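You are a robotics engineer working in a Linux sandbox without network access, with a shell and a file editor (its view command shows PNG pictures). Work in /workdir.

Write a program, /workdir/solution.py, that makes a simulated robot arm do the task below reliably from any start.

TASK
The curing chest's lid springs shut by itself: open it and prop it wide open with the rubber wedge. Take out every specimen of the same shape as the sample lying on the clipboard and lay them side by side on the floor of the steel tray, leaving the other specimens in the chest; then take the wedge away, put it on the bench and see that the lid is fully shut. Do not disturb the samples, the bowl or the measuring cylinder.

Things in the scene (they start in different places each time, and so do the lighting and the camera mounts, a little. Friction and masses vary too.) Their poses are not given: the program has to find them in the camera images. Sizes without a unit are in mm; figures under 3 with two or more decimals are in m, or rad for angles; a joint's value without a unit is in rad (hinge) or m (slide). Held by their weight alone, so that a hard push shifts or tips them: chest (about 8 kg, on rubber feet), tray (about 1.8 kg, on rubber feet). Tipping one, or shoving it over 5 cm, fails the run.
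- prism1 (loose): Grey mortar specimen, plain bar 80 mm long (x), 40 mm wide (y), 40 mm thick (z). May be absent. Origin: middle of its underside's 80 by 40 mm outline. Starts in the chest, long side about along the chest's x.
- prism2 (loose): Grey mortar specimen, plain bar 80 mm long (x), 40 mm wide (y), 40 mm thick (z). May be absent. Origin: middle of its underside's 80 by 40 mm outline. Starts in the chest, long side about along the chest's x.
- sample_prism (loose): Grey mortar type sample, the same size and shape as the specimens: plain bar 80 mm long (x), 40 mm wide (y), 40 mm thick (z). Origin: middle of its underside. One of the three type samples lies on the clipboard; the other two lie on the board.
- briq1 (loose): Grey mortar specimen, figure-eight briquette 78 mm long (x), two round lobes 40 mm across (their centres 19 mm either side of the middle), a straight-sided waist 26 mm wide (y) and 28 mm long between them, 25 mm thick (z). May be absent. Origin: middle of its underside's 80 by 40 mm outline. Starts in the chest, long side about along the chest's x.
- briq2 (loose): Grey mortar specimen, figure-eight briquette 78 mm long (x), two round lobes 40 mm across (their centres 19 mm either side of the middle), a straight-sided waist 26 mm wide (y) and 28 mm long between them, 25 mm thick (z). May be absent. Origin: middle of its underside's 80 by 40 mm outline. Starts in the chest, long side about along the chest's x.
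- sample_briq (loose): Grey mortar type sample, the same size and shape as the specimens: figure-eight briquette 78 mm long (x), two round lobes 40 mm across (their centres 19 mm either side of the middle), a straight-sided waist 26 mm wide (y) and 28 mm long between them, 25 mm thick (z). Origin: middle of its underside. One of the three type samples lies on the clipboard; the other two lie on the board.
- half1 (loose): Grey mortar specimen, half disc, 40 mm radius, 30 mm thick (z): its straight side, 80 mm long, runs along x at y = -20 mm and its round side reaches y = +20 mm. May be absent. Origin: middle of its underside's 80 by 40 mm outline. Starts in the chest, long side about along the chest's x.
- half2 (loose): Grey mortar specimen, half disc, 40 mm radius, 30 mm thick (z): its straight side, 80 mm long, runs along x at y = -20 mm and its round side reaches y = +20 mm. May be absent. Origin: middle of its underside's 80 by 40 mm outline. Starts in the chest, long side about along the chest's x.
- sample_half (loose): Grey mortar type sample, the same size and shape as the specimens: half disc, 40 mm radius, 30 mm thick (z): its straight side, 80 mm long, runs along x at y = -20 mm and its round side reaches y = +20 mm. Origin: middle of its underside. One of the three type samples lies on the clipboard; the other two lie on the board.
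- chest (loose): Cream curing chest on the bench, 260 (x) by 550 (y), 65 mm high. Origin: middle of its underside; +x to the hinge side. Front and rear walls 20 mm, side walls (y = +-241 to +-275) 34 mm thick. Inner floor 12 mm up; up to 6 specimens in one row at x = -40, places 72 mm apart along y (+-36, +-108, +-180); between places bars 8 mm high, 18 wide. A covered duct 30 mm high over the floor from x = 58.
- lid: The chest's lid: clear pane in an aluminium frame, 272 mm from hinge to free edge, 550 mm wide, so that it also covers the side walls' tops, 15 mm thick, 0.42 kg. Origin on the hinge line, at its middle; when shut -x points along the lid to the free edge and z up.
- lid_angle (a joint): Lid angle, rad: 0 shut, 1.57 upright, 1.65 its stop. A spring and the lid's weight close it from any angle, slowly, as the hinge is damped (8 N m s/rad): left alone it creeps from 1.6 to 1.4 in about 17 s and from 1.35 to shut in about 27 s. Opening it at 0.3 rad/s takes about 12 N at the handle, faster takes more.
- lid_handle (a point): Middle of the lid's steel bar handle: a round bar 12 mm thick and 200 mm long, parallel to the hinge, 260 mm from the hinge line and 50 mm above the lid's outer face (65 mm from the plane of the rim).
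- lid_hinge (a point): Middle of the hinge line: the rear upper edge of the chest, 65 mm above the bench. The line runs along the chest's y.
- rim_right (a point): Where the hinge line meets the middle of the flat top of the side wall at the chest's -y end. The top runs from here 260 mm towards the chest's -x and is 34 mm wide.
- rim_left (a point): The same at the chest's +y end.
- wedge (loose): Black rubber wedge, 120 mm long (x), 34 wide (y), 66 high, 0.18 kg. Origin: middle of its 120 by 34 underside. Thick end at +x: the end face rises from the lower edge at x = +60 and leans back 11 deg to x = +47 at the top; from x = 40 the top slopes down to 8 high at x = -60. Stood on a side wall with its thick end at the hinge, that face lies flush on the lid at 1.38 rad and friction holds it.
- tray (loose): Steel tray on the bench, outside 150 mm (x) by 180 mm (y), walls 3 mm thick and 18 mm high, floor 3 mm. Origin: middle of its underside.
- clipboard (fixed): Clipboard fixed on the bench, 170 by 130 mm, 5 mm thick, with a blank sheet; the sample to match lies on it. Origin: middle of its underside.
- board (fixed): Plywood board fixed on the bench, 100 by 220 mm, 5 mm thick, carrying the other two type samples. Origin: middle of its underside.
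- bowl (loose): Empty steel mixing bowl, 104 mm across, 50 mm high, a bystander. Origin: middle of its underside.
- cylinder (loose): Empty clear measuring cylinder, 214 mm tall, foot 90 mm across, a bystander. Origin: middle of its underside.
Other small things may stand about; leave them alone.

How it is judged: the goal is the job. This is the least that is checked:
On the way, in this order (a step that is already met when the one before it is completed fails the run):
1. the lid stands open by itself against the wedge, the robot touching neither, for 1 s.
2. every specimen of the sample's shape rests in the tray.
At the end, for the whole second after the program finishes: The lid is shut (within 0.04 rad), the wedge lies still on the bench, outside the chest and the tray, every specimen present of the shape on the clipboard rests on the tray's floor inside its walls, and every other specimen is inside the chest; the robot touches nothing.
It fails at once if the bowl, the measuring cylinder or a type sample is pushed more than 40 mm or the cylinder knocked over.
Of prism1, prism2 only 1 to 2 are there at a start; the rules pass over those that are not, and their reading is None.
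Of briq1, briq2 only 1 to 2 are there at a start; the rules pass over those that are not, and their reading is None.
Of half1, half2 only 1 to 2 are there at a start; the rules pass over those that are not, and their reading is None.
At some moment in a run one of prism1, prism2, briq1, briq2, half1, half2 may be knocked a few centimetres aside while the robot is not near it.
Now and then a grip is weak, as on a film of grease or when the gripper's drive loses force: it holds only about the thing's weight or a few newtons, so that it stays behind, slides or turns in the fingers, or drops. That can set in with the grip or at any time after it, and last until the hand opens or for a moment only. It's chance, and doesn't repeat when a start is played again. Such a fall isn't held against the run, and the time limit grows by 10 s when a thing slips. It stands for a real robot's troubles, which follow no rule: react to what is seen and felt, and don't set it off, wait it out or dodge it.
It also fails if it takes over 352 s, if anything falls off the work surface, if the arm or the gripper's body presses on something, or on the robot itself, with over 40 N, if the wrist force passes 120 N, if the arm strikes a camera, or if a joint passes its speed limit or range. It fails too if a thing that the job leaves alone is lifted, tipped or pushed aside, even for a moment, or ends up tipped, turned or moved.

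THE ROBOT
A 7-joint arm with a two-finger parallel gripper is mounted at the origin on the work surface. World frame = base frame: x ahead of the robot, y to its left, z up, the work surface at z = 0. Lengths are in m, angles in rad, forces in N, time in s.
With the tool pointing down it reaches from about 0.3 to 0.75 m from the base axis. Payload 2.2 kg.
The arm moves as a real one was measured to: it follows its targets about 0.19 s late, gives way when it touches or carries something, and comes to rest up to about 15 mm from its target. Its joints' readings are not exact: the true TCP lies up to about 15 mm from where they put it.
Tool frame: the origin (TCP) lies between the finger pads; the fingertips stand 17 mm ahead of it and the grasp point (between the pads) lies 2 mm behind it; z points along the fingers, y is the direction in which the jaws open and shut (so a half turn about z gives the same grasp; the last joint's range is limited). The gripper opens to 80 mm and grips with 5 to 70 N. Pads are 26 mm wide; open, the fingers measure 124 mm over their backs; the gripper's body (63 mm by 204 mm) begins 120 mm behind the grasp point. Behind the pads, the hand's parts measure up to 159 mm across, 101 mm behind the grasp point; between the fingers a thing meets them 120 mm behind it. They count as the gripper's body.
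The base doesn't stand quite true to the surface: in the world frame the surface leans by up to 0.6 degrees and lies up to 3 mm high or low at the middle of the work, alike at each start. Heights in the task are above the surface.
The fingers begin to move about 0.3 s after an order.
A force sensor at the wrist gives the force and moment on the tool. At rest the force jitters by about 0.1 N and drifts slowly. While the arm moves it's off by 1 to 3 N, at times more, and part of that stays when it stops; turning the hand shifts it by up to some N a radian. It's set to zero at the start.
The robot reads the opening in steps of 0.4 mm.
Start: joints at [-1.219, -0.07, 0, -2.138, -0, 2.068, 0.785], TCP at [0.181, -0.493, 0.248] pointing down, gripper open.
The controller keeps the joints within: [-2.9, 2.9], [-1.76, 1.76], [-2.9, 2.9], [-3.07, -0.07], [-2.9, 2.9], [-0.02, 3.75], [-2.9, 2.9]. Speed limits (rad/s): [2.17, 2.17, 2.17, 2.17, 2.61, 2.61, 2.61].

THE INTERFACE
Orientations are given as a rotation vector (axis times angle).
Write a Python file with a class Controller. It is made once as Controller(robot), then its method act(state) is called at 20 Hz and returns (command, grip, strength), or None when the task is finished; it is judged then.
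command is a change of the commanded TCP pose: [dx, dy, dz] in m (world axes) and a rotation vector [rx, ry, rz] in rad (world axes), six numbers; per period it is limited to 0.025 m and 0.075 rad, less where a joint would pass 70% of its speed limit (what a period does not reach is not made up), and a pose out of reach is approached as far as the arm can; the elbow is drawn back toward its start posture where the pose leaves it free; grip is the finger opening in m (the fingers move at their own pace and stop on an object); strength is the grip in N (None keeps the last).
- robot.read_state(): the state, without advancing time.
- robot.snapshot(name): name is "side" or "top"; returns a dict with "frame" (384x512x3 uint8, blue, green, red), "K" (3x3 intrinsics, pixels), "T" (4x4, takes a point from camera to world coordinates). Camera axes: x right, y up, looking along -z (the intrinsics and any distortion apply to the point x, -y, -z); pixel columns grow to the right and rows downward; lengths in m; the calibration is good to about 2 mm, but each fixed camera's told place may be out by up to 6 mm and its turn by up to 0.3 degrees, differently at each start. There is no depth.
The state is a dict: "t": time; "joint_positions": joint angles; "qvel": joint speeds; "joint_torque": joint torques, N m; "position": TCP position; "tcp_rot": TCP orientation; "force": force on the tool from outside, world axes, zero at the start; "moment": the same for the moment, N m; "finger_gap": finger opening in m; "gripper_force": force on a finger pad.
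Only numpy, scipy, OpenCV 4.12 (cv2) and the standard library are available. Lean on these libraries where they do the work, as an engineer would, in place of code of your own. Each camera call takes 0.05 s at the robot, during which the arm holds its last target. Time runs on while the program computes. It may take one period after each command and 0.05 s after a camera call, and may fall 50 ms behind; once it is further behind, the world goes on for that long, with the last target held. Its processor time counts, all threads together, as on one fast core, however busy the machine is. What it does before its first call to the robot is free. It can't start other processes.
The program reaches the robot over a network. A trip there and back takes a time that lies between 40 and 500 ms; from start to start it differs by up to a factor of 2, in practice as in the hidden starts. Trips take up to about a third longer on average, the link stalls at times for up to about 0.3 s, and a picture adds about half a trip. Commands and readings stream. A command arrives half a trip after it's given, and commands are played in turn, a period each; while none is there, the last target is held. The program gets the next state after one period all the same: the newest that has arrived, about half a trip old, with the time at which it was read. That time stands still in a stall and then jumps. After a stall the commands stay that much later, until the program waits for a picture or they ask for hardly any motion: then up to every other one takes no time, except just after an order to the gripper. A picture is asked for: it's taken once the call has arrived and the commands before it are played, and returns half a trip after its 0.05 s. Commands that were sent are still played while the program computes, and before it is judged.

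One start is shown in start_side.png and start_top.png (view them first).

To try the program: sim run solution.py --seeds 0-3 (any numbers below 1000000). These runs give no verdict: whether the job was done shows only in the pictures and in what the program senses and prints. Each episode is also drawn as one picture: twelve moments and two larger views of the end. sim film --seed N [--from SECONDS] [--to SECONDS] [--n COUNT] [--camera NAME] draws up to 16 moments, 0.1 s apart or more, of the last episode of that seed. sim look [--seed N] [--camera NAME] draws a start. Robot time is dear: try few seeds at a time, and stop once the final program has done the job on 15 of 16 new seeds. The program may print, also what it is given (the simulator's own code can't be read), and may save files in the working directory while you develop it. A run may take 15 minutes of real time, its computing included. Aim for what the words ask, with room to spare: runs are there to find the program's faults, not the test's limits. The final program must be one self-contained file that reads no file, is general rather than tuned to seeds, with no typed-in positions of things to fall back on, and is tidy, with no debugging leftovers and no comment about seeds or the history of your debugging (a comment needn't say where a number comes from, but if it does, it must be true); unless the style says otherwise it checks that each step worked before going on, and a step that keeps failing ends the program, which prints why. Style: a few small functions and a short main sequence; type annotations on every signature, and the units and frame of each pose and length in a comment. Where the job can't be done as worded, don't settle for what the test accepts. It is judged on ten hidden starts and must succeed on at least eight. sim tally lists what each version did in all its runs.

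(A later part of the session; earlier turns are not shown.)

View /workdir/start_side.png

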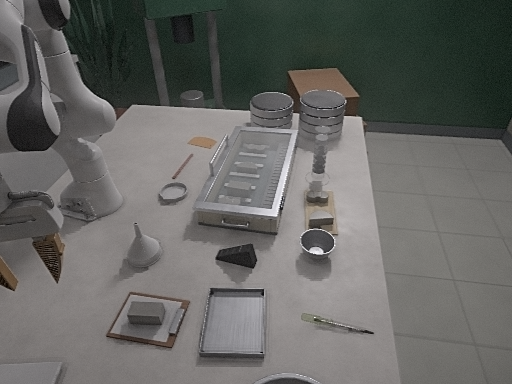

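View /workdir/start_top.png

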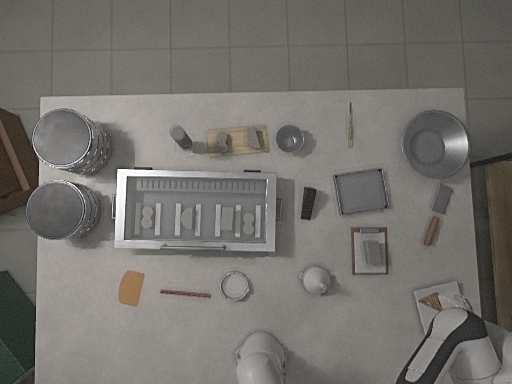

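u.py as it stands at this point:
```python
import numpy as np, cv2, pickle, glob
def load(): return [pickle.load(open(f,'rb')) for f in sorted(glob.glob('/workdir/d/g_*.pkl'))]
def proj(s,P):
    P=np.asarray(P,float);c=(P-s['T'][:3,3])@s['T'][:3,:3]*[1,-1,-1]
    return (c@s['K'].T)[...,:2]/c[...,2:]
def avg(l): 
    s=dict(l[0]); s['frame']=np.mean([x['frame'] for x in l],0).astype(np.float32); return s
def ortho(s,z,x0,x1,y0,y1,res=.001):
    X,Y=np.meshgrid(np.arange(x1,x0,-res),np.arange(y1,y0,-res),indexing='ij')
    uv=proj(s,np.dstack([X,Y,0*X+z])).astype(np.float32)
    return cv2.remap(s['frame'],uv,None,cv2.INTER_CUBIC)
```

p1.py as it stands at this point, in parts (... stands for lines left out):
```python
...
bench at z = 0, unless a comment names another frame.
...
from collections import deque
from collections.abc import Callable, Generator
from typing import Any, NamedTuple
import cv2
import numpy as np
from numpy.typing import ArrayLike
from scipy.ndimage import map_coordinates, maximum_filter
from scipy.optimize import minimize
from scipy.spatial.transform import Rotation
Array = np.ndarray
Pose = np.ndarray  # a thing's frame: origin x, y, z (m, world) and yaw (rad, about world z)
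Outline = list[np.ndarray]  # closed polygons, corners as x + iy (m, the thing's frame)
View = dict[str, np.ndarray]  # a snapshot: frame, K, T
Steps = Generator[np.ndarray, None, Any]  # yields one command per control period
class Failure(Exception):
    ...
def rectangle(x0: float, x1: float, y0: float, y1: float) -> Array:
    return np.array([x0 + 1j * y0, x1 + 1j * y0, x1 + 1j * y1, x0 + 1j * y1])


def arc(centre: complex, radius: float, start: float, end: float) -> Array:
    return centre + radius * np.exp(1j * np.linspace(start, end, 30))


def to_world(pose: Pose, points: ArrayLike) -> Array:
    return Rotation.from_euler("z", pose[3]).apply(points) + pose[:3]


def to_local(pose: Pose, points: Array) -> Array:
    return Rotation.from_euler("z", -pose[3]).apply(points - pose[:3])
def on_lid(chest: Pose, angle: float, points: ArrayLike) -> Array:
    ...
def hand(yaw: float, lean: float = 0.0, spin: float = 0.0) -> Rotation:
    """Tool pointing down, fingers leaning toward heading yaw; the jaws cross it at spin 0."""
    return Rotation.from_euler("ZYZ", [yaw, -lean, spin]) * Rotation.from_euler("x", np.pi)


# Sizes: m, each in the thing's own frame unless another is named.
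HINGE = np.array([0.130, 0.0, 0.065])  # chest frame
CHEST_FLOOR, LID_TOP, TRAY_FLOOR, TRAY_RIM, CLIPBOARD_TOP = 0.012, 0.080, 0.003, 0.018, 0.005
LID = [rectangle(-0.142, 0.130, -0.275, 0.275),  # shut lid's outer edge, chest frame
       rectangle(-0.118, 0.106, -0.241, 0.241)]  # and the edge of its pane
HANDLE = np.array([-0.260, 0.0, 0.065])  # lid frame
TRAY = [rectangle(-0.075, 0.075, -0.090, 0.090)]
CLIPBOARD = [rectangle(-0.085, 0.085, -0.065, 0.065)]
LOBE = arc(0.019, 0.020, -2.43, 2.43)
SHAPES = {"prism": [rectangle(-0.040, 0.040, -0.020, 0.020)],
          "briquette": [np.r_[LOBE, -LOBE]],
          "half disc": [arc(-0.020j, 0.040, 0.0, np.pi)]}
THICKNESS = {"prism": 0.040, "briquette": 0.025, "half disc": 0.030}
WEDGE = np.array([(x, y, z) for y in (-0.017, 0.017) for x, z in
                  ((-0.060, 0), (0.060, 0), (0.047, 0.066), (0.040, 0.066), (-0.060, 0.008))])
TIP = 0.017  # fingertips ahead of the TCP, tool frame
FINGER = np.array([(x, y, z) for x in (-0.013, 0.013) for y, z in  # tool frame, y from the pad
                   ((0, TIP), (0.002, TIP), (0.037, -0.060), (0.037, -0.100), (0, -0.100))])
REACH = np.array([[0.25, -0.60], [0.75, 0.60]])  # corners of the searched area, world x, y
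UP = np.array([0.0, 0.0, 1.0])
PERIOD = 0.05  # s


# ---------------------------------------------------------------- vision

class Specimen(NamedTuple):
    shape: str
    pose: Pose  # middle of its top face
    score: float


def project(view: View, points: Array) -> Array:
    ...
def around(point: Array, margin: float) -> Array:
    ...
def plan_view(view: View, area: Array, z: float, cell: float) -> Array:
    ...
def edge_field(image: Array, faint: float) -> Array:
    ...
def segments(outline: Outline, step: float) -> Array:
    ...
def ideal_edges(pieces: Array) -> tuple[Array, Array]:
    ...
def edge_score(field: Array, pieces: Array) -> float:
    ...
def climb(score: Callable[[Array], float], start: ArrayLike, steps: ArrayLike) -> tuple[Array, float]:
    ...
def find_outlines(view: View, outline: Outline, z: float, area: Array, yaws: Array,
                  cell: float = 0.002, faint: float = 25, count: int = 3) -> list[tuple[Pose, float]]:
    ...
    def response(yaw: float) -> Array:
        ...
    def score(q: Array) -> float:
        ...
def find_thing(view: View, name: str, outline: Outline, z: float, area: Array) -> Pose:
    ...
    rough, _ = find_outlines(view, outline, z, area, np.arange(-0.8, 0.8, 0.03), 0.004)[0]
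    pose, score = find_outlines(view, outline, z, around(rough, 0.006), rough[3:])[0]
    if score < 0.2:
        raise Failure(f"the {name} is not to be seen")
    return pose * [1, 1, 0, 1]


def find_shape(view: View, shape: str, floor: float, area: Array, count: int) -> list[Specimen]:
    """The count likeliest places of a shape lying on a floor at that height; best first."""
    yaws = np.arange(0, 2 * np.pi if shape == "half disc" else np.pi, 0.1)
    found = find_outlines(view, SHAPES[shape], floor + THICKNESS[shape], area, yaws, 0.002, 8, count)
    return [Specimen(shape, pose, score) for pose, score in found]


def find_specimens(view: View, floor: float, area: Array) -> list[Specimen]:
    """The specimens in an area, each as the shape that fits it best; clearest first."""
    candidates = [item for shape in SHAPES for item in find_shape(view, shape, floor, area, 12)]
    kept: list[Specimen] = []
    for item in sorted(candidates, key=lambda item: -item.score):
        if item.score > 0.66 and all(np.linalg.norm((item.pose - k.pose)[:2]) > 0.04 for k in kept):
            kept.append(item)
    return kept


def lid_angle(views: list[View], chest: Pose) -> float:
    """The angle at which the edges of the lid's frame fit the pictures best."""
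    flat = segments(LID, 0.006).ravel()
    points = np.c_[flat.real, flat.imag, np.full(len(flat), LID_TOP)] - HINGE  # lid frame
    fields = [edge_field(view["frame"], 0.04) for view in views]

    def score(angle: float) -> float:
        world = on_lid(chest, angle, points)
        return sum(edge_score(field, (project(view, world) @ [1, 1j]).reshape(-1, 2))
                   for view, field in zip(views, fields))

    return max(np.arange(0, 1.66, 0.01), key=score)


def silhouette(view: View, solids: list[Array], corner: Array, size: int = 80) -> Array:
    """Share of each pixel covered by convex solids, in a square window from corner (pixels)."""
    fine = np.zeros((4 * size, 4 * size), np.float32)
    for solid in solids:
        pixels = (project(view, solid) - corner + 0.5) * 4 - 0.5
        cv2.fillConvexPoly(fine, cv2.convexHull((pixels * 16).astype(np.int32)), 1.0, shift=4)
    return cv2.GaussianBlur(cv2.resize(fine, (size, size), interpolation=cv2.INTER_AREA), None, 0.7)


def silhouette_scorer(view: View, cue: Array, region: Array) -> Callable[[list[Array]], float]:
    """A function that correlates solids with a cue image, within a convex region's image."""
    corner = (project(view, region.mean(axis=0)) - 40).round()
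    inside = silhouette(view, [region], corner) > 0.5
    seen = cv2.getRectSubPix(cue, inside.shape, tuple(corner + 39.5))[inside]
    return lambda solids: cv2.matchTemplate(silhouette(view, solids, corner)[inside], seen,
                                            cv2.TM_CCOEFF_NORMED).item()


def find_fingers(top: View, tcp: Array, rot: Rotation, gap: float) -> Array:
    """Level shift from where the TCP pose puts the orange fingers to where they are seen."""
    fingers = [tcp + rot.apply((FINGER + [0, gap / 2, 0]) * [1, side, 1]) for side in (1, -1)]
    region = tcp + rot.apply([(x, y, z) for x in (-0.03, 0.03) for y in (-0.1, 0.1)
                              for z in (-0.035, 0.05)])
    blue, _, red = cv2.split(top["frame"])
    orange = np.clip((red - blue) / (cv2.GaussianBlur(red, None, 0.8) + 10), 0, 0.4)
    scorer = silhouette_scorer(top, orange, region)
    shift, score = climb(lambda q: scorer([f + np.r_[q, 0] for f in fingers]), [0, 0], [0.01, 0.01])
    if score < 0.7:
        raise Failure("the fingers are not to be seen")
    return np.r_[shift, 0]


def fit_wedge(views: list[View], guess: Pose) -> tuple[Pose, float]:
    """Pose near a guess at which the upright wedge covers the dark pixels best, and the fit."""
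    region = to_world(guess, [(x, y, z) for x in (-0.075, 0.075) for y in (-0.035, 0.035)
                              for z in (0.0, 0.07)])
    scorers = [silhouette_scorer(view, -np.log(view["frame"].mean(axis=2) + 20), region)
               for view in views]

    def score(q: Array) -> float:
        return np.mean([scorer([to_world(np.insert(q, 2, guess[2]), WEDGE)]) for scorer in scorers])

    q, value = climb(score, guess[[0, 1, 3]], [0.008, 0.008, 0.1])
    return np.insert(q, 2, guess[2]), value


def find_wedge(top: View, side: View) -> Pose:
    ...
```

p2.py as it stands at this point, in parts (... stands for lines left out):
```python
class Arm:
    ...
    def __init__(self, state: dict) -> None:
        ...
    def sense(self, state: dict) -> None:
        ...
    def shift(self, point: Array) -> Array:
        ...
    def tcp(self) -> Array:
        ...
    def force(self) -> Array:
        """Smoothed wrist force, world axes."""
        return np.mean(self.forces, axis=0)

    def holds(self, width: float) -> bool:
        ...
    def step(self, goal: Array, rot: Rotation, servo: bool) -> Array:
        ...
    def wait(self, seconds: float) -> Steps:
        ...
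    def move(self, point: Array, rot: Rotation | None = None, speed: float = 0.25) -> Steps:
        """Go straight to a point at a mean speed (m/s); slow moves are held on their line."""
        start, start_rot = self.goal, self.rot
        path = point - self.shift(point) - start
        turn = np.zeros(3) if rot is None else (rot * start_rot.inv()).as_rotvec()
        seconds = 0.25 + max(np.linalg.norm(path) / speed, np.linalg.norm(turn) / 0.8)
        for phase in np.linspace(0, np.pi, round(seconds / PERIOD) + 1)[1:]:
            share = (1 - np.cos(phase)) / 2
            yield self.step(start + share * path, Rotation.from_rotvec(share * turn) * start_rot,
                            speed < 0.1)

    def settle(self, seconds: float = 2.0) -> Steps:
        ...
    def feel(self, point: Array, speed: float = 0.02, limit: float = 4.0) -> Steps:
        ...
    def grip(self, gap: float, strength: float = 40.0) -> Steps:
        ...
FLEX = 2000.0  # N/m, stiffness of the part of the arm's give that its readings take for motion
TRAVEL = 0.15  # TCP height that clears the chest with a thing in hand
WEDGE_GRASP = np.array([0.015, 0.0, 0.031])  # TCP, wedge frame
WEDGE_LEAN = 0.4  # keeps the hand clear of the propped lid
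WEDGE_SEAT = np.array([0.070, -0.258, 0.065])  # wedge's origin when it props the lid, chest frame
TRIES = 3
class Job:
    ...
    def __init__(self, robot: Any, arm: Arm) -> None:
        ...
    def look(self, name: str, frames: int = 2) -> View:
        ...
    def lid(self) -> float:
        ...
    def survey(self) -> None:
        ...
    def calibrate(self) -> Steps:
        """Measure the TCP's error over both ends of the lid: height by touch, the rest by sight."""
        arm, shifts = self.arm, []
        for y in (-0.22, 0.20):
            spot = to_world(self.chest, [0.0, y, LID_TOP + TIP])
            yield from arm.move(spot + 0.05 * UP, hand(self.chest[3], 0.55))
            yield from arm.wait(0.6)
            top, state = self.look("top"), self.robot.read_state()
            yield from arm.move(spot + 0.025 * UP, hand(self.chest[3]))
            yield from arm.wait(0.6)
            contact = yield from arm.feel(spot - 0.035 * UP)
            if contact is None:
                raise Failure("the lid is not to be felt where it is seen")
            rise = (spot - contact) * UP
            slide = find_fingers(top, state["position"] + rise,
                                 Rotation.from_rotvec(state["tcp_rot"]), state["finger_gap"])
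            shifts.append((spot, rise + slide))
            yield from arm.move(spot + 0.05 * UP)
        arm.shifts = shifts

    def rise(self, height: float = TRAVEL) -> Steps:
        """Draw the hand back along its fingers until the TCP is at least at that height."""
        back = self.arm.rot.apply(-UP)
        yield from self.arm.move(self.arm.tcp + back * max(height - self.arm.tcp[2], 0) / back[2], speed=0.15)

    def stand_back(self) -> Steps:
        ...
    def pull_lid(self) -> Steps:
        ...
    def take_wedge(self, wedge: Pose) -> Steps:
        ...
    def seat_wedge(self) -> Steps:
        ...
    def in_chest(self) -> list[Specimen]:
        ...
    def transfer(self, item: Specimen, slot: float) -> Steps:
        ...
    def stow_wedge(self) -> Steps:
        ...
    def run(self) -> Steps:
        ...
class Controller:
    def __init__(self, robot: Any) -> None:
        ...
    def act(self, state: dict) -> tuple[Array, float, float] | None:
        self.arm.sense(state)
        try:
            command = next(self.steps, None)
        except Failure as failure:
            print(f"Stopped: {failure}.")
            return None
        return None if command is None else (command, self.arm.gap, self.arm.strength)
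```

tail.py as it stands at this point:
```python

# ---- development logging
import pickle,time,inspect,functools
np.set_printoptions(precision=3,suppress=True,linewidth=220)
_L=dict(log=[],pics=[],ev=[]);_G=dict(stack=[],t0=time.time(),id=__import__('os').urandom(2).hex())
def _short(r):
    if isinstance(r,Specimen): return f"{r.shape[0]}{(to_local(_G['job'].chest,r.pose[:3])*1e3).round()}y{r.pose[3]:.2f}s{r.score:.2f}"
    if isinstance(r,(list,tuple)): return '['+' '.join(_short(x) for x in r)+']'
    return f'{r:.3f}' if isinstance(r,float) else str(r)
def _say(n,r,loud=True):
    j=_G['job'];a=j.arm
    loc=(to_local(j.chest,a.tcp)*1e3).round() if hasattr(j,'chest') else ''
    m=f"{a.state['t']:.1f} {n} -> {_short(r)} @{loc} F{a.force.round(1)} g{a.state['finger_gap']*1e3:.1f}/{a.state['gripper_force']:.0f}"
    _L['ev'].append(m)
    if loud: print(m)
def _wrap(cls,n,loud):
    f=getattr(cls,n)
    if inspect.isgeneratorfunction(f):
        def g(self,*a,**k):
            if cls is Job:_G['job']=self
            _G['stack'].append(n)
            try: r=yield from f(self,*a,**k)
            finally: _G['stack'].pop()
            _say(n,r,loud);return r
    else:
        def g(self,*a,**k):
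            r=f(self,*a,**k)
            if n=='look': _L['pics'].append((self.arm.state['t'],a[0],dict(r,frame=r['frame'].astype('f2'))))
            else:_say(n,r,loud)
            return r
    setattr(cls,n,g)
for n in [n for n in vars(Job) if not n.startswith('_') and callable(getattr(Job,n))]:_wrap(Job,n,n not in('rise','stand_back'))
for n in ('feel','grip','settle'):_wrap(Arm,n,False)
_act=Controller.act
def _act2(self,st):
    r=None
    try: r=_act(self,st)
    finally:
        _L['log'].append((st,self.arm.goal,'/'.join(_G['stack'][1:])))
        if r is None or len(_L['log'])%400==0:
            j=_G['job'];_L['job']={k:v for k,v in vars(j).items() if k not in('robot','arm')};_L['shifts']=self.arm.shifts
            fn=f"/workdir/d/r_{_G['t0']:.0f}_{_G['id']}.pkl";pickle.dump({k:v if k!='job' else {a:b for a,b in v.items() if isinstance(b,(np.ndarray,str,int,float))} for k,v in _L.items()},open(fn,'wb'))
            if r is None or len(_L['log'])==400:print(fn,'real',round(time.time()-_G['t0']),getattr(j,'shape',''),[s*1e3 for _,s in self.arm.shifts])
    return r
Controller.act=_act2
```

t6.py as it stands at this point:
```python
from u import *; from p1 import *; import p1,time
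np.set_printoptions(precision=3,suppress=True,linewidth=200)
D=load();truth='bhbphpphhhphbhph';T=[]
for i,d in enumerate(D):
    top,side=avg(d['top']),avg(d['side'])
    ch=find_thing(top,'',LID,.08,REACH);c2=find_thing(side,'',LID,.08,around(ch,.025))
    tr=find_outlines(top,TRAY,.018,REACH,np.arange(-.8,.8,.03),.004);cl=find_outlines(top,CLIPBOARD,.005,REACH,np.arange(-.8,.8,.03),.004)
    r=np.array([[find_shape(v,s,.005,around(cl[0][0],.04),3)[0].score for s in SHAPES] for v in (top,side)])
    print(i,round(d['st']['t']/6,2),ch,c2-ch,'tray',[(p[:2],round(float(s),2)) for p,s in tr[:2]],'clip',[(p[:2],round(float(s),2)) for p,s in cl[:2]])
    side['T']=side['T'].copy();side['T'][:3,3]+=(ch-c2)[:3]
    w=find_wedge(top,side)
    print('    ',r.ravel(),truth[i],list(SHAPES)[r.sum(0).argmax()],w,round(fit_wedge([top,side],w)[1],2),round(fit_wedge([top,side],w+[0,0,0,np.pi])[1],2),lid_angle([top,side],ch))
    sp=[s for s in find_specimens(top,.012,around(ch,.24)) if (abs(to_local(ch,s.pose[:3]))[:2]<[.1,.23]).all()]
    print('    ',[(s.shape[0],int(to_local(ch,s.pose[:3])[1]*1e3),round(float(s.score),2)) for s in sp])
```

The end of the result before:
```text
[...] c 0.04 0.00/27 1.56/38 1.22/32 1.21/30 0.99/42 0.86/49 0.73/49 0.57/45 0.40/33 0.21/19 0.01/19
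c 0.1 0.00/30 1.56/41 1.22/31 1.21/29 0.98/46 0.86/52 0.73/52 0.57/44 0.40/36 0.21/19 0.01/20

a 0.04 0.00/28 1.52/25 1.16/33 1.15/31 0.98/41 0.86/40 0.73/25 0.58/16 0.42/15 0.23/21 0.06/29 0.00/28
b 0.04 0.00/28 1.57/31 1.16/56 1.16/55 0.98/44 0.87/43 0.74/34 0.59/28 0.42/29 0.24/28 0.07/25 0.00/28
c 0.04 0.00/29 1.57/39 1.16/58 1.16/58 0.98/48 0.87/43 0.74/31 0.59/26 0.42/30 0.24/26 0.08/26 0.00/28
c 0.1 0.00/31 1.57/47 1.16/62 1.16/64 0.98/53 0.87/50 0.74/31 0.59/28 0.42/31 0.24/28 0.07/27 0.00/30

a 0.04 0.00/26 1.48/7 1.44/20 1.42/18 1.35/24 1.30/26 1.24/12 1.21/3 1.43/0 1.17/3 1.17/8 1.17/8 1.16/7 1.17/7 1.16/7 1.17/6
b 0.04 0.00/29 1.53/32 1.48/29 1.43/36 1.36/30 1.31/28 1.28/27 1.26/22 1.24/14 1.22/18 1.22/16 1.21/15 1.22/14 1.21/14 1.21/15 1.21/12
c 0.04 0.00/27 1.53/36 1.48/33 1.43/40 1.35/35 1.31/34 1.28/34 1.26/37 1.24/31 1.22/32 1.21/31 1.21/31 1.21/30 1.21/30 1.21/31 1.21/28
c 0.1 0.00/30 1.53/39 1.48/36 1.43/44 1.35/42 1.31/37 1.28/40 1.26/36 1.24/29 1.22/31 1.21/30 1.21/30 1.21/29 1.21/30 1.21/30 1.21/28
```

```bash
cd /workdir; python3 - <<'E'
s=open('p1.py').read()
def cut(a,b,new):
    global s
    i=s.index(a);j=s.index(b,i) if b else len(s);s=s[:i]+new+s[j:]
cut('SHAPES = {','WEDGE = np','''SHAPES = ("prism", "briquette", "half disc")
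ON_EDGE = "on edge"  # a specimen that has fallen onto its narrow side
TOP_FACE = {"prism": [rectangle(-0.040, 0.040, -0.020, 0.020)],
            "briquette": [np.r_[LOBE, -LOBE]],
            "half disc": [arc(-0.020j, 0.040, 0.0, np.pi)],
            ON_EDGE: [rectangle(-0.039, 0.039, -0.014, 0.014)]}
THICKNESS = {"prism": 0.040, "briquette": 0.025, "half disc": 0.030, ON_EDGE: 0.035}
''')
s=s.replace('''TIP = 0.017 ''','''WEDGE_SEAT = np.array([0.070, -0.258, 0.065])  # its origin with the thick end at the hinge, chest frame
TIP = 0.017 ''')
s=s.replace('''    score: float

''','''    score: float  # up to 1 for a crisp outline around a plain face
    warmth: float  # log(red / blue) of that face

''',1)
cut('def find_shape','def silhouette(','''def find_shape(view: View, shape: str, floor: float, area: Array, count: int) -> list[Specimen]:
    """The count likeliest places of a shape lying on a floor at that height."""
    outline = TOP_FACE[shape]
    yaws = np.arange(0, 2 * np.pi if shape == "half disc" else np.pi, 0.1)
    face = at_height(np.outer([0.2, 0.45, 0.7], segments(outline, 0.004)[:, 0]), 0.0)
    found = []
    for pose, score in find_outlines(view, outline, floor + THICKNESS[shape], area, yaws, 0.002, 8, count):
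        pixels = project(view, to_world(pose, face)).astype(np.float32)
        colours = np.log(cv2.remap(view["frame"], pixels[None], None, cv2.INTER_LINEAR)[0] + 10)
        found.append(Specimen(shape, pose, score - 2 * colours.mean(axis=1).std(),
                              np.mean(colours[:, 2] - colours[:, 0])))
    return found


def find_sample(top: View, side: View, clipboard: Pose) -> Specimen:
    """The sample as the top camera sees it, of the shape that both cameras favour."""
    fits = [[max(find_shape(view, shape, CLIPBOARD_TOP, around(clipboard, 0.04), 4),
                 key=lambda item: item.score) for view in (top, side)] for shape in SHAPES]
    return max(fits, key=lambda pair: pair[0].score + pair[1].score)[0]


def near(item: Specimen, others: list[Specimen], distance: float) -> bool:
    return any(np.linalg.norm((item.pose - other.pose)[:2]) < distance for other in others)


def find_specimens(top: View, shapes: tuple[str, ...], floor: float, area: Array,
                   warmth: float) -> list[Specimen]:
    """The mortar-coloured things in an area, each as the shape that fits it best; clearest first."""
    candidates = [item for shape in shapes for item in find_shape(top, shape, floor, area, 40)]
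    kept: list[Specimen] = []
    for item in sorted(candidates, key=lambda item: -item.score):
        if item.score > 0.45 and abs(item.warmth - warmth) < 0.022 and not near(item, kept, 0.036):
            kept.append(item)
    return kept


def find_within(top: View, vessel: Pose, half_size: Array, floor: float, warmth: float) -> list[Specimen]:
    """The specimens that lie wholly within half_size (x, y in its frame) of a vessel's middle."""
    corners = to_world(vessel, [(x, y, 0) for x in (-1, 1) for y in (-1, 1)] * np.r_[half_size - 0.02, 0])
    area = np.array([corners.min(axis=0), corners.max(axis=0)])[:, :2]

    def inside(item: Specimen) -> bool:
        rim = to_local(vessel, to_world(item.pose, at_height(TOP_FACE[item.shape][0], 0.0)))
        return bool((abs(rim[:, :2]) < half_size + 0.008).all())

    return [item for item in find_specimens(top, SHAPES, floor, area, warmth) if inside(item)]


def lid_angle(views: list[View], chest: Pose) -> float:
    """The angle at which the edges of the lid's frame and handle fit the pictures best."""
    parts = []
    for outline, z in ((LID, LID_TOP), (LID[:1], HINGE[2]), (HANDLE_BAR, HINGE[2] + HANDLE[2])):
        pieces = segments(outline, 0.006)
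        parts.append(at_height(pieces[pieces.real.mean(axis=1) < 0.08], z))
    points = np.vstack(parts) - HINGE  # lid frame; edges near the hinge hardly move and are left out
    fields = [edge_field(view["frame"], 0.1) for view in views]

    def score(angle: float) -> float:
        world = on_lid(chest, angle, points)
        return sum(edge_score(field, (project(view, world) @ [1, 1j]).reshape(-1, 2))
                   for view, field in zip(views, fields))

    return max(np.arange(0, 1.66, 0.005), key=score)


''')
s=s.replace('''def to_world(''','''def at_height(corners: Array, z: float) -> Array:
    """Points x + iy as rows of (x, y, z)."""
    return np.c_[corners.real.ravel(), corners.imag.ravel(), np.full(corners.size, z)]


def to_world(''',1)
s=s.replace('''TRAY = [rect''','''HANDLE_BAR = [rectangle(-0.136, -0.124, -0.100, 0.100)]  # with the lid shut, chest frame
CHEST_INSIDE, TRAY_INSIDE = np.array([0.110, 0.241]), np.array([0.072, 0.087])  # half sizes x, y
TRAY = [rect''',1)
cut('def fit_wedge',None,'''def wedge_scorer(view: View, guess: Pose) -> Callable[[Pose], float]:
    """A function that rates how well the upright wedge, posed near a guess, covers the dark pixels."""
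    region = to_world(guess, [(x, y, z) for x in (-0.075, 0.075) for y in (-0.035, 0.035)
                              for z in (0.0, 0.07)])
    scorer = silhouette_scorer(view, -np.log(view["frame"].mean(axis=2) + 20), region)
    return lambda pose: scorer([to_world(pose, WEDGE)])


def fit_wedge(views: list[View], guess: Pose) -> tuple[Pose, float]:
    """Best pose near a guess of the wedge standing on the bench, and its score."""
    scorers = [wedge_scorer(view, guess) for view in views]
    q, value = climb(lambda q: np.mean([score(np.insert(q, 2, 0)) for score in scorers]),
                     guess[[0, 1, 3]], [0.008, 0.008, 0.1])
    return np.insert(q, 2, 0), value


def dark_patches(top: View) -> list[Pose]:
    """Poses of the black patches of about the wedge's size, x along their length."""
    cell = 0.002  # m
    grey = plan_view(top, REACH, 0.025, cell).mean(axis=2)
    dark = cv2.morphologyEx(np.uint8(grey < 0.45 * np.median(grey)), cv2.MORPH_CLOSE, np.ones((3, 3)))
    dark = cv2.morphologyEx(dark, cv2.MORPH_OPEN, np.ones((5, 5)))
    patches = []
    for contour in cv2.findContours(dark, cv2.RETR_EXTERNAL, cv2.CHAIN_APPROX_SIMPLE)[0]:
        centre, size, degrees = cv2.minAreaRect(contour)
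        if 0.025 < min(size) * cell < 0.09 and 0.09 < max(size) * cell < 0.16:
            yaw = np.radians(degrees + 90 * (size[0] < size[1]))
            patches.append(np.r_[REACH[0] + np.multiply(centre, cell), 0, yaw])
    return patches


def wedge_on_bench(top: View, side: View) -> Pose:
    """Pose of the wedge standing on the bench."""
    fits = [fit_wedge([top, side], patch - [0, 0, 0, turn])
            for patch in dark_patches(top) for turn in (0, np.pi)]
    pose, score = max(fits, key=lambda fit: fit[1], default=(None, 0.0))
    if score < 0.75 or np.cos(pose[3]) < 0.3:
        raise Failure("the wedge is not standing on the bench with its thin end toward the robot")
    return fit_wedge([top], pose)[0]


def wedge_on_wall(side: View, chest: Pose) -> Pose | None:
    """Pose of the wedge if it stands on the chest's right wall."""
    poses = [np.r_[to_world(chest, WEDGE_SEAT - [back, 0, 0]), chest[3]]
             for back in np.arange(0, 0.14, 0.002)]
    scores = [wedge_scorer(side, pose)(pose) for pose in poses]
    return poses[np.argmax(scores)] if max(scores) > 0.5 else None
''')
open('p1.py','w').write(s)
E
cat > p2.py <<'E'


# ---------------------------------------------------------------- arm

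class Arm:
    """Motion and gripping, in the top camera's coordinates."""

    FLEX = 2000.0  # N/m: the position reading goes on moving this stiffly after the fingers touch

    def __init__(self, state: dict) -> None:
        self.state = state
        self.goal = state["position"].copy()  # wanted TCP position (m) as the robot reads it
        self.rot = Rotation.from_rotvec(state["tcp_rot"])  # commanded orientation, world axes
        self.trim = np.zeros(3)  # m, world axes, added to the goal against friction and sag
        self.trail = deque([self.goal], maxlen=10)  # the latest goals, which the arm lags behind
        self.forces = deque([state["force"]], maxlen=5)
        self.gap, self.strength = 0.08, 50.0  # m, N
        self.shifts: list[tuple[Array, Array]] = []  # (place, seen minus read TCP position there)

    def sense(self, state: dict) -> None:
        self.state = state
        self.forces.append(state["force"])

    def shift(self, point: Array) -> Array:
        """Seen minus read TCP position near a point: linear through the two calibrated places."""
        if not self.shifts:
            return np.zeros(3)
        (a, at_a), (b, at_b) = self.shifts
        return at_a + (at_b - at_a) * ((point - a) @ (b - a)) / np.sum((b - a) ** 2)

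    @property
    def tcp(self) -> Array:
        """Where the TCP is."""
        return self.state["position"] + self.shift(self.state["position"])

    @property
    def aim(self) -> Array:
        """Where the TCP has been sent."""
        return self.goal + self.shift(self.goal)

    @property
    def force(self) -> Array:
        """Smoothed wrist force, world axes."""
        return np.median(self.forces, axis=0)

    def step(self, goal: Array, rot: Rotation, servo: bool = False) -> Array:
        """The command to the next goal; with servo it also trims away the error across the path."""
        path, error = goal - self.trail[0], goal - self.state["position"]
        trim = self.trim
        if servo:
            error -= path * (error @ path) / (path @ path + 1e-7)
            trim = np.clip(trim + 2.0 * PERIOD * np.clip(error, -0.006, 0.006), -0.025, 0.025)
        elif np.linalg.norm(path) > 0.08:
            trim = 0.9 * trim
        command = np.r_[goal - self.goal + trim - self.trim, (rot * self.rot.inv()).as_rotvec()]
        self.goal, self.rot, self.trim = goal, rot, trim
        self.trail.append(goal)
        return command

    def wait(self, seconds: float) -> Steps:
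        for _ in range(round(seconds / PERIOD)):
            yield self.step(self.goal, self.rot)

    def move(self, point: Array, rot: Rotation | None = None, speed: float = 0.25) -> Steps:
        """Go straight to a point at a mean speed (m/s); slow moves are held on their line."""
        start, start_rot = self.goal, self.rot
        path = point - self.aim
        path -= self.shift(start + path) - self.shift(start)
        turn = np.zeros(3) if rot is None else (rot * start_rot.inv()).as_rotvec()
        seconds = 0.25 + max(np.linalg.norm(path) / speed, np.linalg.norm(turn) / 0.8)
        for phase in np.linspace(0, np.pi, round(seconds / PERIOD) + 1)[1:]:
            share = (1 - np.cos(phase)) / 2
            yield self.step(start + share * path, Rotation.from_rotvec(share * turn) * start_rot,
                            speed < 0.1)

    def withdraw(self, height: float, speed: float = 0.12) -> Steps:
        """Draw the hand back along its fingers until the TCP is at least at that height."""
        back = self.rot.apply(-UP)
        yield from self.move(self.aim + back * max(height - self.aim[2], 0) / back[2], speed=speed)

    def settle(self, seconds: float) -> Steps:
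        """Bring the TCP within 2 mm of the goal, taking at most that long."""
        close = 0
        for _ in range(round(seconds / PERIOD)):
            close = close + 1 if abs(self.goal - self.state["position"]).max() < 0.002 else 0
            if close == 3:
                return
            yield self.step(self.goal, self.rot, True)

    def feel(self, point: Array, limit: float = 5.0) -> Steps:
        """Creep toward a point until limit (N) resists; returns the TCP at first touch, or None."""
        start, rest, length = self.goal, self.force, np.linalg.norm(point - self.aim)
        ahead = (point - self.aim) / length
        for run in np.arange(0, length + 0.010, 0.001):
            yield self.step(start + min(run, length) * ahead, self.rot, True)
            push = (rest - self.force) @ ahead
            if push > limit:
                contact = self.tcp - ahead * push / self.FLEX
                yield self.step(self.goal + ahead * ((contact - self.aim) @ ahead), self.rot)
                return contact
        return None

    def grip(self, gap: float) -> Steps:
        """Order a finger opening (m); wait until it is reached or the fingers squeeze something."""
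        self.gap = gap
        for _ in range(round(2.0 / PERIOD)):
            squeezing = gap == 0 and self.state["gripper_force"] > 0.7 * self.strength
            if squeezing or abs(self.state["finger_gap"] - gap) < 0.003:
                break
            yield from self.wait(PERIOD)
        yield from self.wait(0.1)

    def holding(self, name: str, steps: Steps) -> Steps:
        """Run steps for as long as something stays between the fingers."""
        for command in steps:
            yield command
            if self.state["finger_gap"] < 0.004:
                raise Failure(f"the {name} is not in the fingers")


# ---------------------------------------------------------------- job

LOOKOUT = np.array([0.30, -0.25, 0.27])  # TCP position at which the arm hides none of the work
WEDGE_GRASP = np.array([0.012, 0.0, 0.031])  # TCP position above its centre of mass, wedge frame
TRIES = 4


class Job:
    """The steps of the task, with what has been seen so far."""

    def __init__(self, robot: Any, arm: Arm) -> None:
        self.robot, self.arm = robot, arm
        self.side_shift = np.zeros(3)  # m, brings the side camera into line with the top one

    def run(self) -> Steps:
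        self.survey()
        yield from self.persist(self.calibrate)
        yield from self.persist(self.prop_lid)
        while self.in_chest() or len(self.in_tray()) < len(self.wanted):
            yield from self.persist(self.move_specimen)
        yield from self.persist(self.stow_wedge)
        yield from self.await_shut()

    def persist(self, attempt: Callable[[], Steps]) -> Steps:
        """Try a step; after a failure let go, stand back, look again and repeat it."""
        for tries_left in reversed(range(TRIES)):
            try:
                return (yield from attempt())
            except Failure as failure:
                yield from self.arm.grip(min(self.arm.state["finger_gap"] + 0.016, 0.08))
                yield from self.stand_back()
                if not tries_left:
                    raise
                print(f"Trying again: {failure}.")

    # ---- looking

    def look(self, name: str, frames: int) -> View:
        shots = [self.robot.snapshot(name) for _ in range(frames)]
        mount = np.array(shots[0]["T"])
        if name == "side":
            mount[:3, 3] += self.side_shift
        frame = np.mean([shot["frame"] for shot in shots], axis=0, dtype=np.float32)
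        return {"frame": frame, "K": shots[0]["K"], "T": mount}

    def observe(self, frames: int = 3) -> None:
        """Take new pictures and read the lid's angle from them."""
        self.top, self.side = self.look("top", frames), self.look("side", 1)
        self.angle = lid_angle([self.top, self.side], self.chest)

    def stand_back(self) -> Steps:
        yield from self.arm.withdraw(0.19)
        yield from self.arm.move(LOOKOUT, hand(0.0))
        yield from self.arm.wait(0.3)
        self.observe()

    def survey(self) -> None:
        """Find the chest, the tray, the wedge and the sample."""
        top, side = self.look("top", 3), self.look("side", 3)
        self.chest = find_thing(top, "chest", LID, LID_TOP, REACH)
        from_side = find_thing(side, "chest", LID, LID_TOP, around(self.chest, 0.025))
        self.side_shift = (self.chest - from_side)[:3]
        side["T"][:3, 3] += self.side_shift
        tray = find_thing(side, "tray", TRAY, TRAY_RIM, REACH)
        self.tray = (tray + find_thing(top, "tray", TRAY, TRAY_RIM, around(tray, 0.008))) / 2
        self.wedge_home = wedge_on_bench(top, side)
        self.clipboard = find_thing(top, "clipboard", CLIPBOARD, CLIPBOARD_TOP, REACH)
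        self.sample = find_sample(top, side, self.clipboard)
        self.top, self.side, self.angle = top, side, 0.0

    def in_chest(self) -> list[Specimen]:
        """The specimens of the sample's shape that are in the chest."""
        found = find_within(self.top, self.chest, CHEST_INSIDE, CHEST_FLOOR, self.sample.warmth)
        return [item for item in found if item.shape == self.sample.shape and item.score > 0.52]

    def in_tray(self) -> list[Specimen]:
        return find_within(self.top, self.tray, TRAY_INSIDE, TRAY_FLOOR, self.sample.warmth)

    def dropped(self) -> list[Specimen]:
        """Specimens outside the tray that lie where none lay before the first was picked."""
        area = around((to_world(self.chest, WEDGE_SEAT) + self.chest[:3]) / 2, 0.55).clip(*REACH)
        now, before = (find_specimens(view, (self.sample.shape, ON_EDGE), 0.0, area, self.sample.warmth)
                       for view in (self.top, self.untouched))
        laid = self.in_tray()
        return [item for item in now if not (near(item, before, 0.012) or near(item, laid, 0.03)
                                             or near(item, [self.sample], 0.06))]

    def calibrate(self) -> Steps:
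        """Measure the TCP's error over both ends of the lid: height by touch, the rest by sight."""
        arm, shifts = self.arm, []
        arm.gap = 0.08
        for y in (-0.22, 0.20):  # chest frame
            spot = to_world(self.chest, [0.0, y, LID_TOP + TIP])
            yield from arm.move(spot + 0.05 * UP, hand(self.chest[3], 0.55))
            yield from arm.wait(0.6)
            top, state = self.look("top", 2), self.robot.read_state()
            yield from arm.move(spot + 0.03 * UP, hand(self.chest[3]))
            yield from arm.wait(0.8)
            contact = yield from arm.feel(spot - 0.04 * UP, 6.0)
            if contact is None or abs(contact[2] - spot[2]) > 0.02:
                raise Failure("the lid is not felt where it is seen")
            rise = (spot - contact) * UP
            slide = find_fingers(top, state["position"] + rise,
                                 Rotation.from_rotvec(state["tcp_rot"]), state["finger_gap"])
            shifts.append((spot, rise + slide))
            yield from arm.move(spot + 0.05 * UP)
        arm.shifts = shifts

    # ---- the lid

    def swing_lid(self, offset: Array) -> Steps:
        """Lead the handle along its arc to the lid's stop, the TCP at an offset (world) from it."""
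        for angle in np.r_[np.linspace(0, 0.1, 16), np.linspace(0.1, 1.65, 125), [1.65] * 16]:
            point = on_lid(self.chest, angle, HANDLE) + offset
            yield self.arm.step(point - self.arm.shift(point), self.arm.rot)

    def open_lid(self) -> Steps:
        """Open the shut lid by its handle and bring the hand back over its free edge."""
        arm, rot = self.arm, hand(self.chest[3], 0.27, np.pi / 2)
        handle, along = on_lid(self.chest, 0.0, HANDLE), rot.apply(UP)
        arm.gap = 0.045
        yield from arm.withdraw(0.19)
        yield from arm.move(handle - 0.055 * along, rot)
        yield from arm.settle(1.0)
        yield from arm.move(handle + 0.006 * along, speed=0.06)
        yield from arm.settle(1.0)
        yield from arm.grip(0.0)
        try:
            yield from arm.holding("handle", self.swing_lid(0.006 * along))
        except Failure:
            yield from self.leave_handle()
            raise
        yield from self.leave_handle()

    def leave_handle(self) -> Steps:
        yield from self.arm.grip(0.026)
        yield from self.arm.move(self.arm.aim - 0.08 * self.arm.rot.apply(UP))
        yield from self.arm.move(to_world(self.chest, [-0.06, -0.30, 0.40]), hand(self.chest[3], 0.4, 0.3))

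    def await_rest(self) -> Steps:
        """Watch the lid sink onto the wedge and push it along until friction holds them both."""
        angles = [self.angle]
        while len(angles) < 3 or np.ptp(angles[-3:]) > 0.012:
            if self.angle < 0.9 or len(angles) > 30:
                raise Failure("the wedge does not hold the lid wide open")
            yield from self.arm.wait(2.5)
            self.observe(1)
            angles.append(self.angle)

    def await_shut(self) -> Steps:
        deadline = self.arm.state["t"] + 70
        while self.angle > 0.025:
            if self.arm.state["t"] > deadline:
                raise Failure(f"the lid stays open by {self.angle:.2f} rad")
            yield from self.arm.wait(max(1.5, 8 * self.angle))
            self.observe(1)
        yield from self.arm.wait(1.0)

    # ---- the wedge

    def take_wedge(self, wedge: Pose, lean: float) -> Steps:
        """Close the fingers on the standing wedge; returns the TCP's position in the wedge's frame."""
        arm, rot, grasp = self.arm, hand(wedge[3], lean), to_world(wedge, WEDGE_GRASP)
        arm.gap = 0.062
        yield from arm.move(grasp - 0.08 * rot.apply(UP), rot)
        yield from arm.move(grasp, speed=0.07)
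        yield from arm.settle(1.2)
        yield from arm.grip(0.0)
        return to_local(wedge, arm.tcp) * [1, 0, 1]

    def seat_wedge(self, held_at: Array, lean: float) -> Steps:
        """Stand the held wedge on the right wall, its thick end against the foot of the lid."""
        arm, seat = self.arm, WEDGE_SEAT + held_at  # TCP position, chest frame
        yield from arm.move(np.r_[arm.aim[:2], seat[2] + 0.025], speed=0.15)
        yield from arm.move(to_world(self.chest, seat + [-0.025, 0, 0.025]), hand(self.chest[3], lean))
        yield from arm.move(to_world(self.chest, seat + [-0.012, 0, 0.011]), speed=0.06)
        yield from arm.settle(0.8)
        yield from arm.feel(to_world(self.chest, seat + [0.02, 0, 0.011]), 3.0)
        contact = yield from arm.feel(arm.aim - 0.04 * UP, 6.0)
        if contact is None:
            raise Failure("the wall is not felt under the wedge")

    def prop_lid(self) -> Steps:
        """Open the lid unless it is still high enough, wedge it, and see that it stays open."""
        wedge = wedge_on_wall(self.side, self.chest) if self.angle > 0.5 else None
        if wedge is None:
            wedge = wedge_on_bench(self.top, self.side)
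            if self.angle < 1.48:
                yield from self.await_shut()
                yield from self.open_lid()
        held_at = yield from self.take_wedge(wedge, 0.4)
        yield from self.arm.holding("wedge", self.seat_wedge(held_at, 0.4))
        yield from self.arm.grip(0.062)
        yield from self.stand_back()
        wedge = wedge_on_wall(self.side, self.chest)
        if wedge is None or np.linalg.norm(wedge[:3] - to_world(self.chest, WEDGE_SEAT)) > 0.018:
            raise Failure("the wedge is not standing at the hinge")
        self.wanted = self.in_chest()
        yield from self.await_rest()
        self.observe()
        self.untouched = self.top

    def lower_wedge(self, wedge: Pose, held_at: Array, lean: float) -> Steps:
        """Draw the held wedge out from under the lid and stand it where it was found."""
        arm, spot = self.arm, to_world(self.wedge_home, held_at)
        yield from arm.move(to_world(wedge, held_at + [-0.035, 0, 0.018]), speed=0.06)
        yield from arm.move(spot + 0.085 * UP, hand(self.wedge_home[3], lean))
        yield from arm.move(spot + 0.02 * UP, speed=0.12)
        yield from arm.wait(0.6)
        yield from arm.feel(spot - 0.03 * UP)

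    def stow_wedge(self) -> Steps:
        wedge = wedge_on_wall(self.side, self.chest)
        if wedge is not None:
            lean = np.clip(1.7 - self.angle, 0.4, 0.6)  # a little more than the lid's
            yield from self.arm.move(to_world(wedge, [-0.10, 0, 0.13]), hand(wedge[3], lean))
            held_at = yield from self.take_wedge(wedge, lean)
            yield from self.arm.holding("wedge", self.lower_wedge(wedge, held_at, lean))
            yield from self.arm.grip(0.062)
            yield from self.stand_back()
        vessels = ((self.chest, CHEST_INSIDE + 0.04), (self.tray, TRAY_INSIDE + 0.01))
        if not any(all((abs(to_local(pose, patch[:3])[:2]) > half_size).any() for pose, half_size in vessels)
                   for patch in dark_patches(self.top)):
            raise Failure("the wedge is not seen on the bench")

    # ---- the specimens

    def hover(self, item: Specimen, gap: float, clearance: float) -> Steps:
        """Bring the fingertips that far above a specimen; returns the lean that avoids the lid."""
        arm = self.arm
        yaw = (item.pose[3] + np.pi / 2) % np.pi - np.pi / 2
        x, y, _ = to_local(self.chest, item.pose[:3])
        overhang = x + 0.085 - (HINGE[0] - 0.272 * np.cos(self.angle))  # of the wrist's room, by the lid
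        lean = np.clip(overhang / 0.27, 0.0, 0.5) if y > -0.38 else 0.0
        rot, spot = hand(yaw, lean), item.pose[:3] + (TIP + clearance) * UP
        arm.gap = gap
        if np.linalg.norm(spot - arm.aim) > 0.1:
            yield from arm.move(spot - 0.07 * rot.apply(UP), rot)
        yield from arm.move(spot, rot, 0.09)
        yield from arm.grip(gap)
        yield from arm.settle(2.5)
        return lean

    def sound(self, item: Specimen) -> Steps:
        """Touch the top of a displaced specimen; returns it with its position corrected for height."""
        yield from self.hover(item, 0.006, 0.075)
        contact = yield from self.arm.feel(np.r_[item.pose[:2], 0.01], 4.0)
        if contact is None or contact[2] - TIP < 0.018:
            raise Failure("no specimen is felt where one is seen")
        yield from self.arm.move(self.arm.aim + 0.02 * UP, speed=0.06)
        camera = self.top["T"][:3, 3]
        ray = item.pose[:3] - camera
        position = camera + ray * (contact[2] - TIP - camera[2]) / ray[2]
        return item._replace(pose=np.r_[position, item.pose[3]])

    def free_slot(self, laid: list[Specimen]) -> Array:
        """A point on the tray's floor with room for the fingers beside the specimens laid there."""
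        taken = [to_local(self.tray, item.pose[:3])[1] for item in laid]
        y = max((-0.037, 0.034, 0.044, -0.044),  # tray frame
                key=lambda y: min([0.062] + [abs(y - other) for other in taken]))
        return to_world(self.tray, [0.0, y, TRAY_FLOOR])

    def carry(self, spot: Array, lean: float) -> Steps:
        """Lift the held specimen, take it past the wedge and set it down with the TCP at a spot."""
        arm = self.arm
        yield from arm.withdraw(max(0.125, arm.aim[2] + 0.04), 0.08)
        if to_local(self.chest, arm.aim)[1] > -0.34:
            yield from arm.move(to_world(self.chest, [-0.055, -0.34, arm.aim[2]]), hand(self.chest[3], lean))
        yield from arm.move(spot + 0.045 * UP, hand(self.tray[3], lean))
        yield from arm.move(spot + 0.02 * UP, speed=0.06)
        yield from arm.settle(0.8)
        yield from arm.feel(spot - 0.035 * UP)

    def move_specimen(self) -> Steps:
        """Move one specimen of the sample's shape to the tray and see that it lies there."""
        arm, laid, waiting = self.arm, self.in_tray(), self.in_chest() or self.dropped()
        if not waiting:
            raise Failure("a specimen is missing from the tray and is not seen elsewhere")
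        item = waiting[0]
        depth = min(THICKNESS[item.shape] - 0.011, 0.024)  # fingertips below its top, above the bars
        if not near(item, self.wanted, 0.008):
            item, depth = (yield from self.sound(item)), min(depth, 0.019)
        lean = yield from self.hover(item, 0.056, 0.014)
        grasp = item.pose[:3] - depth * UP + (0.013 * np.sin(lean) + TIP) * UP
        grasp -= (TIP - depth / 2) * arm.rot.apply(UP) * [1, 1, 0]
        contact = yield from arm.feel(grasp, 4.0)
        if contact is None:
            yield from arm.settle(1.0)
        elif contact[2] - grasp[2] > depth - 0.007:
            raise Failure("the fingers find no room beside the specimen")
        yield from arm.grip(0.0)
        height = arm.tcp[2] - item.pose[2] + THICKNESS[item.shape]  # TCP above its underside
        yield from arm.holding("specimen", self.carry(self.free_slot(laid) + height * UP, lean))
        yield from arm.grip(0.054)
        yield from self.stand_back()
        if len(self.in_tray()) <= len(laid):
            raise Failure("the specimen is not seen in the tray")


class Controller:
    def __init__(self, robot: Any) -> None:
        self.arm = Arm(robot.read_state())
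        self.steps = Job(robot, self.arm).run()

    def act(self, state: dict) -> tuple[Array, float, float] | None:
        self.arm.sense(state)
        try:
            command = next(self.steps, None)
        except Failure as failure:
            print(f"Stopped: {failure}.")
            return None
        return None if command is None else (command, self.arm.gap, self.arm.strength)
E
python3 - <<'E'
s=open('tail.py').read()
s=s.replace("n not in('rise','stand_back')","n in('in_chest','in_tray','dropped','sound','await_rest','seat_wedge','run','carry')")
s=s.replace(""":.0f}"
    _L['ev']""",""":.0f} lid{getattr(j,'angle',0):.3f}"
    if n in('in_chest','in_tray','dropped'):
        m=m.split(' @')[0]
        if m in _L['ev']: return
    _L['ev']""").replace("getattr(j,'shape','')","j.sample.shape,round(j.sample.warmth*1e3)").replace("if r is None or len(_L['log'])==400:print","if r is None:print").replace('s{r.score:.2f}"','s{r.score:.2f}w{r.warmth*1e3:.0f}"')
s=s.replace("_L['shifts']=","_L['warmth']=j.sample.warmth;_L['shifts']=")+"print(_G['id'])\n"
open('tail.py','w').write(s)
E
cat > t13.py <<'E'
from u import *; exec(open('p1.py').read()+open('p2.py').read())
np.set_printoptions(precision=3,suppress=True,linewidth=200)
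class R:
    def __init__(s,d): s.d={k:iter(d[k]) for k in('top','side')}
    def snapshot(s,n): return next(s.d[n])
truth='bhbphpphhhphbhph'
for i,d in enumerate(load()):
    j=Job(R(d),None);j.survey()
    sc=[sum(max(x.score for x in find_shape(v,s,.005,around(j.clipboard,.04),4)) for v in (j.top,j.side)) for s in SHAPES]
    print(i,truth[i],j.sample.shape[0],np.array(sc),j.tray,len(dark_patches(j.top)),lid_angle([j.top,j.side],j.chest),j.in_tray(),[f'{s.shape[0]}{s.score:.2f}w{(s.warmth-j.sample.warmth)*1e3:.0f}' for s in find_within(j.top,j.chest,CHEST_INSIDE,.012,j.sample.warmth)])
for f in sorted(glob.glob('d/r_*'))[:3]:
    L=pickle.load(open(f,'rb'));ch=L['job']['chest']
    P=[(t,n,dict(v,frame=v['frame'].astype('f4'))) for t,n,v in L['pics']]
    sm=find_sample(P[0][2],P[1][2],find_thing(P[0][2],'',CLIPBOARD,.005,REACH))
    for t,n,v in P[4:16]:
      if n=='side':
        ps=[np.r_[to_world(ch,WEDGE_SEAT-[b,0,0]),ch[3]] for b in np.arange(0,.14,.002)];s=[wedge_scorer(v,p)(p) for p in ps];print(round(t),np.argmax(s)*2,round(max(s),2))
      else: print(round(t),len(dark_patches(v)),[[f'{s.shape[0]}{s.score:.2f}w{(s.warmth-sm.warmth)*1e3:.0f}' for s in find_within(v,*a,sm.warmth)] for a in ((ch,CHEST_INSIDE,.012),(L['job']['tray'],TRAY_INSIDE,.003))])
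E
python3 t13.py
```

```text
0 b b [0.676 1.167 0.746] [ 0.583 -0.364  0.     0.072] 1 0.0 [] []
1 h h [0.809 0.725 1.312] [ 0.56  -0.372  0.    -0.031] 1 0.0 [] []
2 b b [0.585 1.14  0.71 ] [ 0.558 -0.383  0.    -0.108] 1 0.005 [] []
3 p p [1.206 0.771 0.992] [ 0.558 -0.382  0.    -0.135] 1 0.0 [] []
4 h h [0.743 0.537 1.328] [ 0.573 -0.38   0.    -0.095] 1 0.0 [] []
5 p p [1.277 0.779 1.023] [ 0.579 -0.372  0.    -0.122] 1 0.0 [] []
6 p p [1.212 0.787 1.032] [ 0.58  -0.356  0.     0.126] 1 0.0 [] []
7 h h [0.811 0.658 1.225] [ 0.58  -0.388  0.    -0.038] 1 0.0 [] []
8 h h [0.79  0.643 1.003] [ 0.587 -0.374  0.    -0.056] 1 0.0 [] []
9 h h [0.787 0.712 1.328] [ 0.564 -0.364  0.     0.099] 1 0.0 [] []
10 p p [1.245 0.769 1.027] [ 0.568 -0.389  0.     0.102] 1 0.0 [] []
11 h h [0.759 0.485 1.318] [ 0.556 -0.364  0.    -0.108] 1 0.005 [] []
12 b b [0.584 1.252 0.787] [ 0.563 -0.381  0.    -0.112] 1 0.0 [] []
13 h h [0.759 0.671 1.315] [ 0.565 -0.355  0.    -0.15 ] 1 0.015 [] []
14 p p [1.275 0.827 1.086] [ 0.574 -0.369  0.     0.067] 1 0.0 [] []
15 h h [0.776 0.667 1.318] [ 0.575 -0.384  0.    -0.042] 1 0.02 [] ['h0.75w-21', 'p0.67w-22', 'p0.66w-20']
51 0 [['h0.80w-2', 'h0.76w-4', 'p0.70w-2', 'b0.64w-9'], []]
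51 0 0.81
51 1 [['h0.80w-2', 'h0.76w-4', 'p0.71w-3', 'b0.64w-10'], []]
73 0 [['h0.79w-2', 'h0.68w-4', 'b0.60w-10'], ['p0.58w-2']]
95 1 [['h0.81w-1', 'h0.67w-3', 'b0.64w-10'], ['p0.57w-2']]
95 1 [['h0.78w-0', 'h0.66w-5', 'b0.63w-11'], ['p0.57w-3']]
95 12 0.5
95 1 [['h0.79w-1', 'h0.68w-4', 'b0.64w-10'], ['p0.59w-3']]
95 12 0.51
111 1 [['h0.75w-1', 'b0.64w-10', 'h0.63w-4'], ['p0.54w-3']]
111 138 -0.01
114 1 [['h0.81w-0', 'h0.67w-4', 'b0.64w-10'], ['p0.56w-3']]
51 0 [['h0.83w-5', 'p0.76w-3', 'h0.75w-3', 'p0.72w-1', 'b0.64w-6'], []]
51 0 0.83
51 0 [['h0.84w-4', 'p0.77w-4', 'h0.77w-2', 'p0.74w0', 'b0.65w-7'], []]
71 3 [['p0.78w-4', 'h0.76w-2', 'p0.74w-1', 'b0.65w-6'], ['h0.74w-5']]
92 1 [['p0.77w-3', 'p0.74w-1', 'b0.65w-6'], ['h0.76w-4', 'h0.73w-4']]
92 2 [['p0.77w-4', 'p0.72w1', 'b0.64w-6'], ['h0.75w-5', 'h0.71w-2']]
92 12 0.82
92 1 [['p0.78w-4', 'p0.74w0', 'b0.65w-6'], ['h0.76w-4', 'h0.74w-5']]
92 12 0.83
109 2 [['p0.70w-4', 'b0.61w-8', 'h0.51w-1'], ['h0.76w-4', 'h0.74w-4']]
109 0 0.18
111 1 [[], ['h0.77w-4', 'h0.71w-4']]
49 1 [['h0.78w-2', 'b0.78w-2', 'b0.73w-6', 'h0.70w-2', 'p0.70w1'], []]
49 0 0.81
49 1 [['h0.80w-1', 'b0.78w-1', 'b0.73w-4', 'h0.71w-3', 'p0.70w1'], []]
67 0 [['h0.79w-2', 'b0.75w-4', 'h0.70w-2', 'p0.70w1'], ['b0.53w-3']]
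89 1 [['h0.79w-1', 'p0.71w1', 'h0.71w-3'], ['b0.60w-2', 'b0.54w-2']]
89 1 [['h0.80w-1', 'h0.70w-3', 'p0.70w1'], ['b0.56w-3', 'b0.51w-3']]
89 16 0.8
89 1 [['h0.79w-2', 'p0.70w1', 'h0.70w-2'], ['b0.58w-2', 'b0.53w-4']]
89 18 0.81
106 1 [['p0.52w-1', 'h0.50w-4'], ['b0.54w-4', 'b0.50w-3']]
106 138 -0.01
108 1 [[], ['b0.61w-4', 'b0.54w-2']]
```

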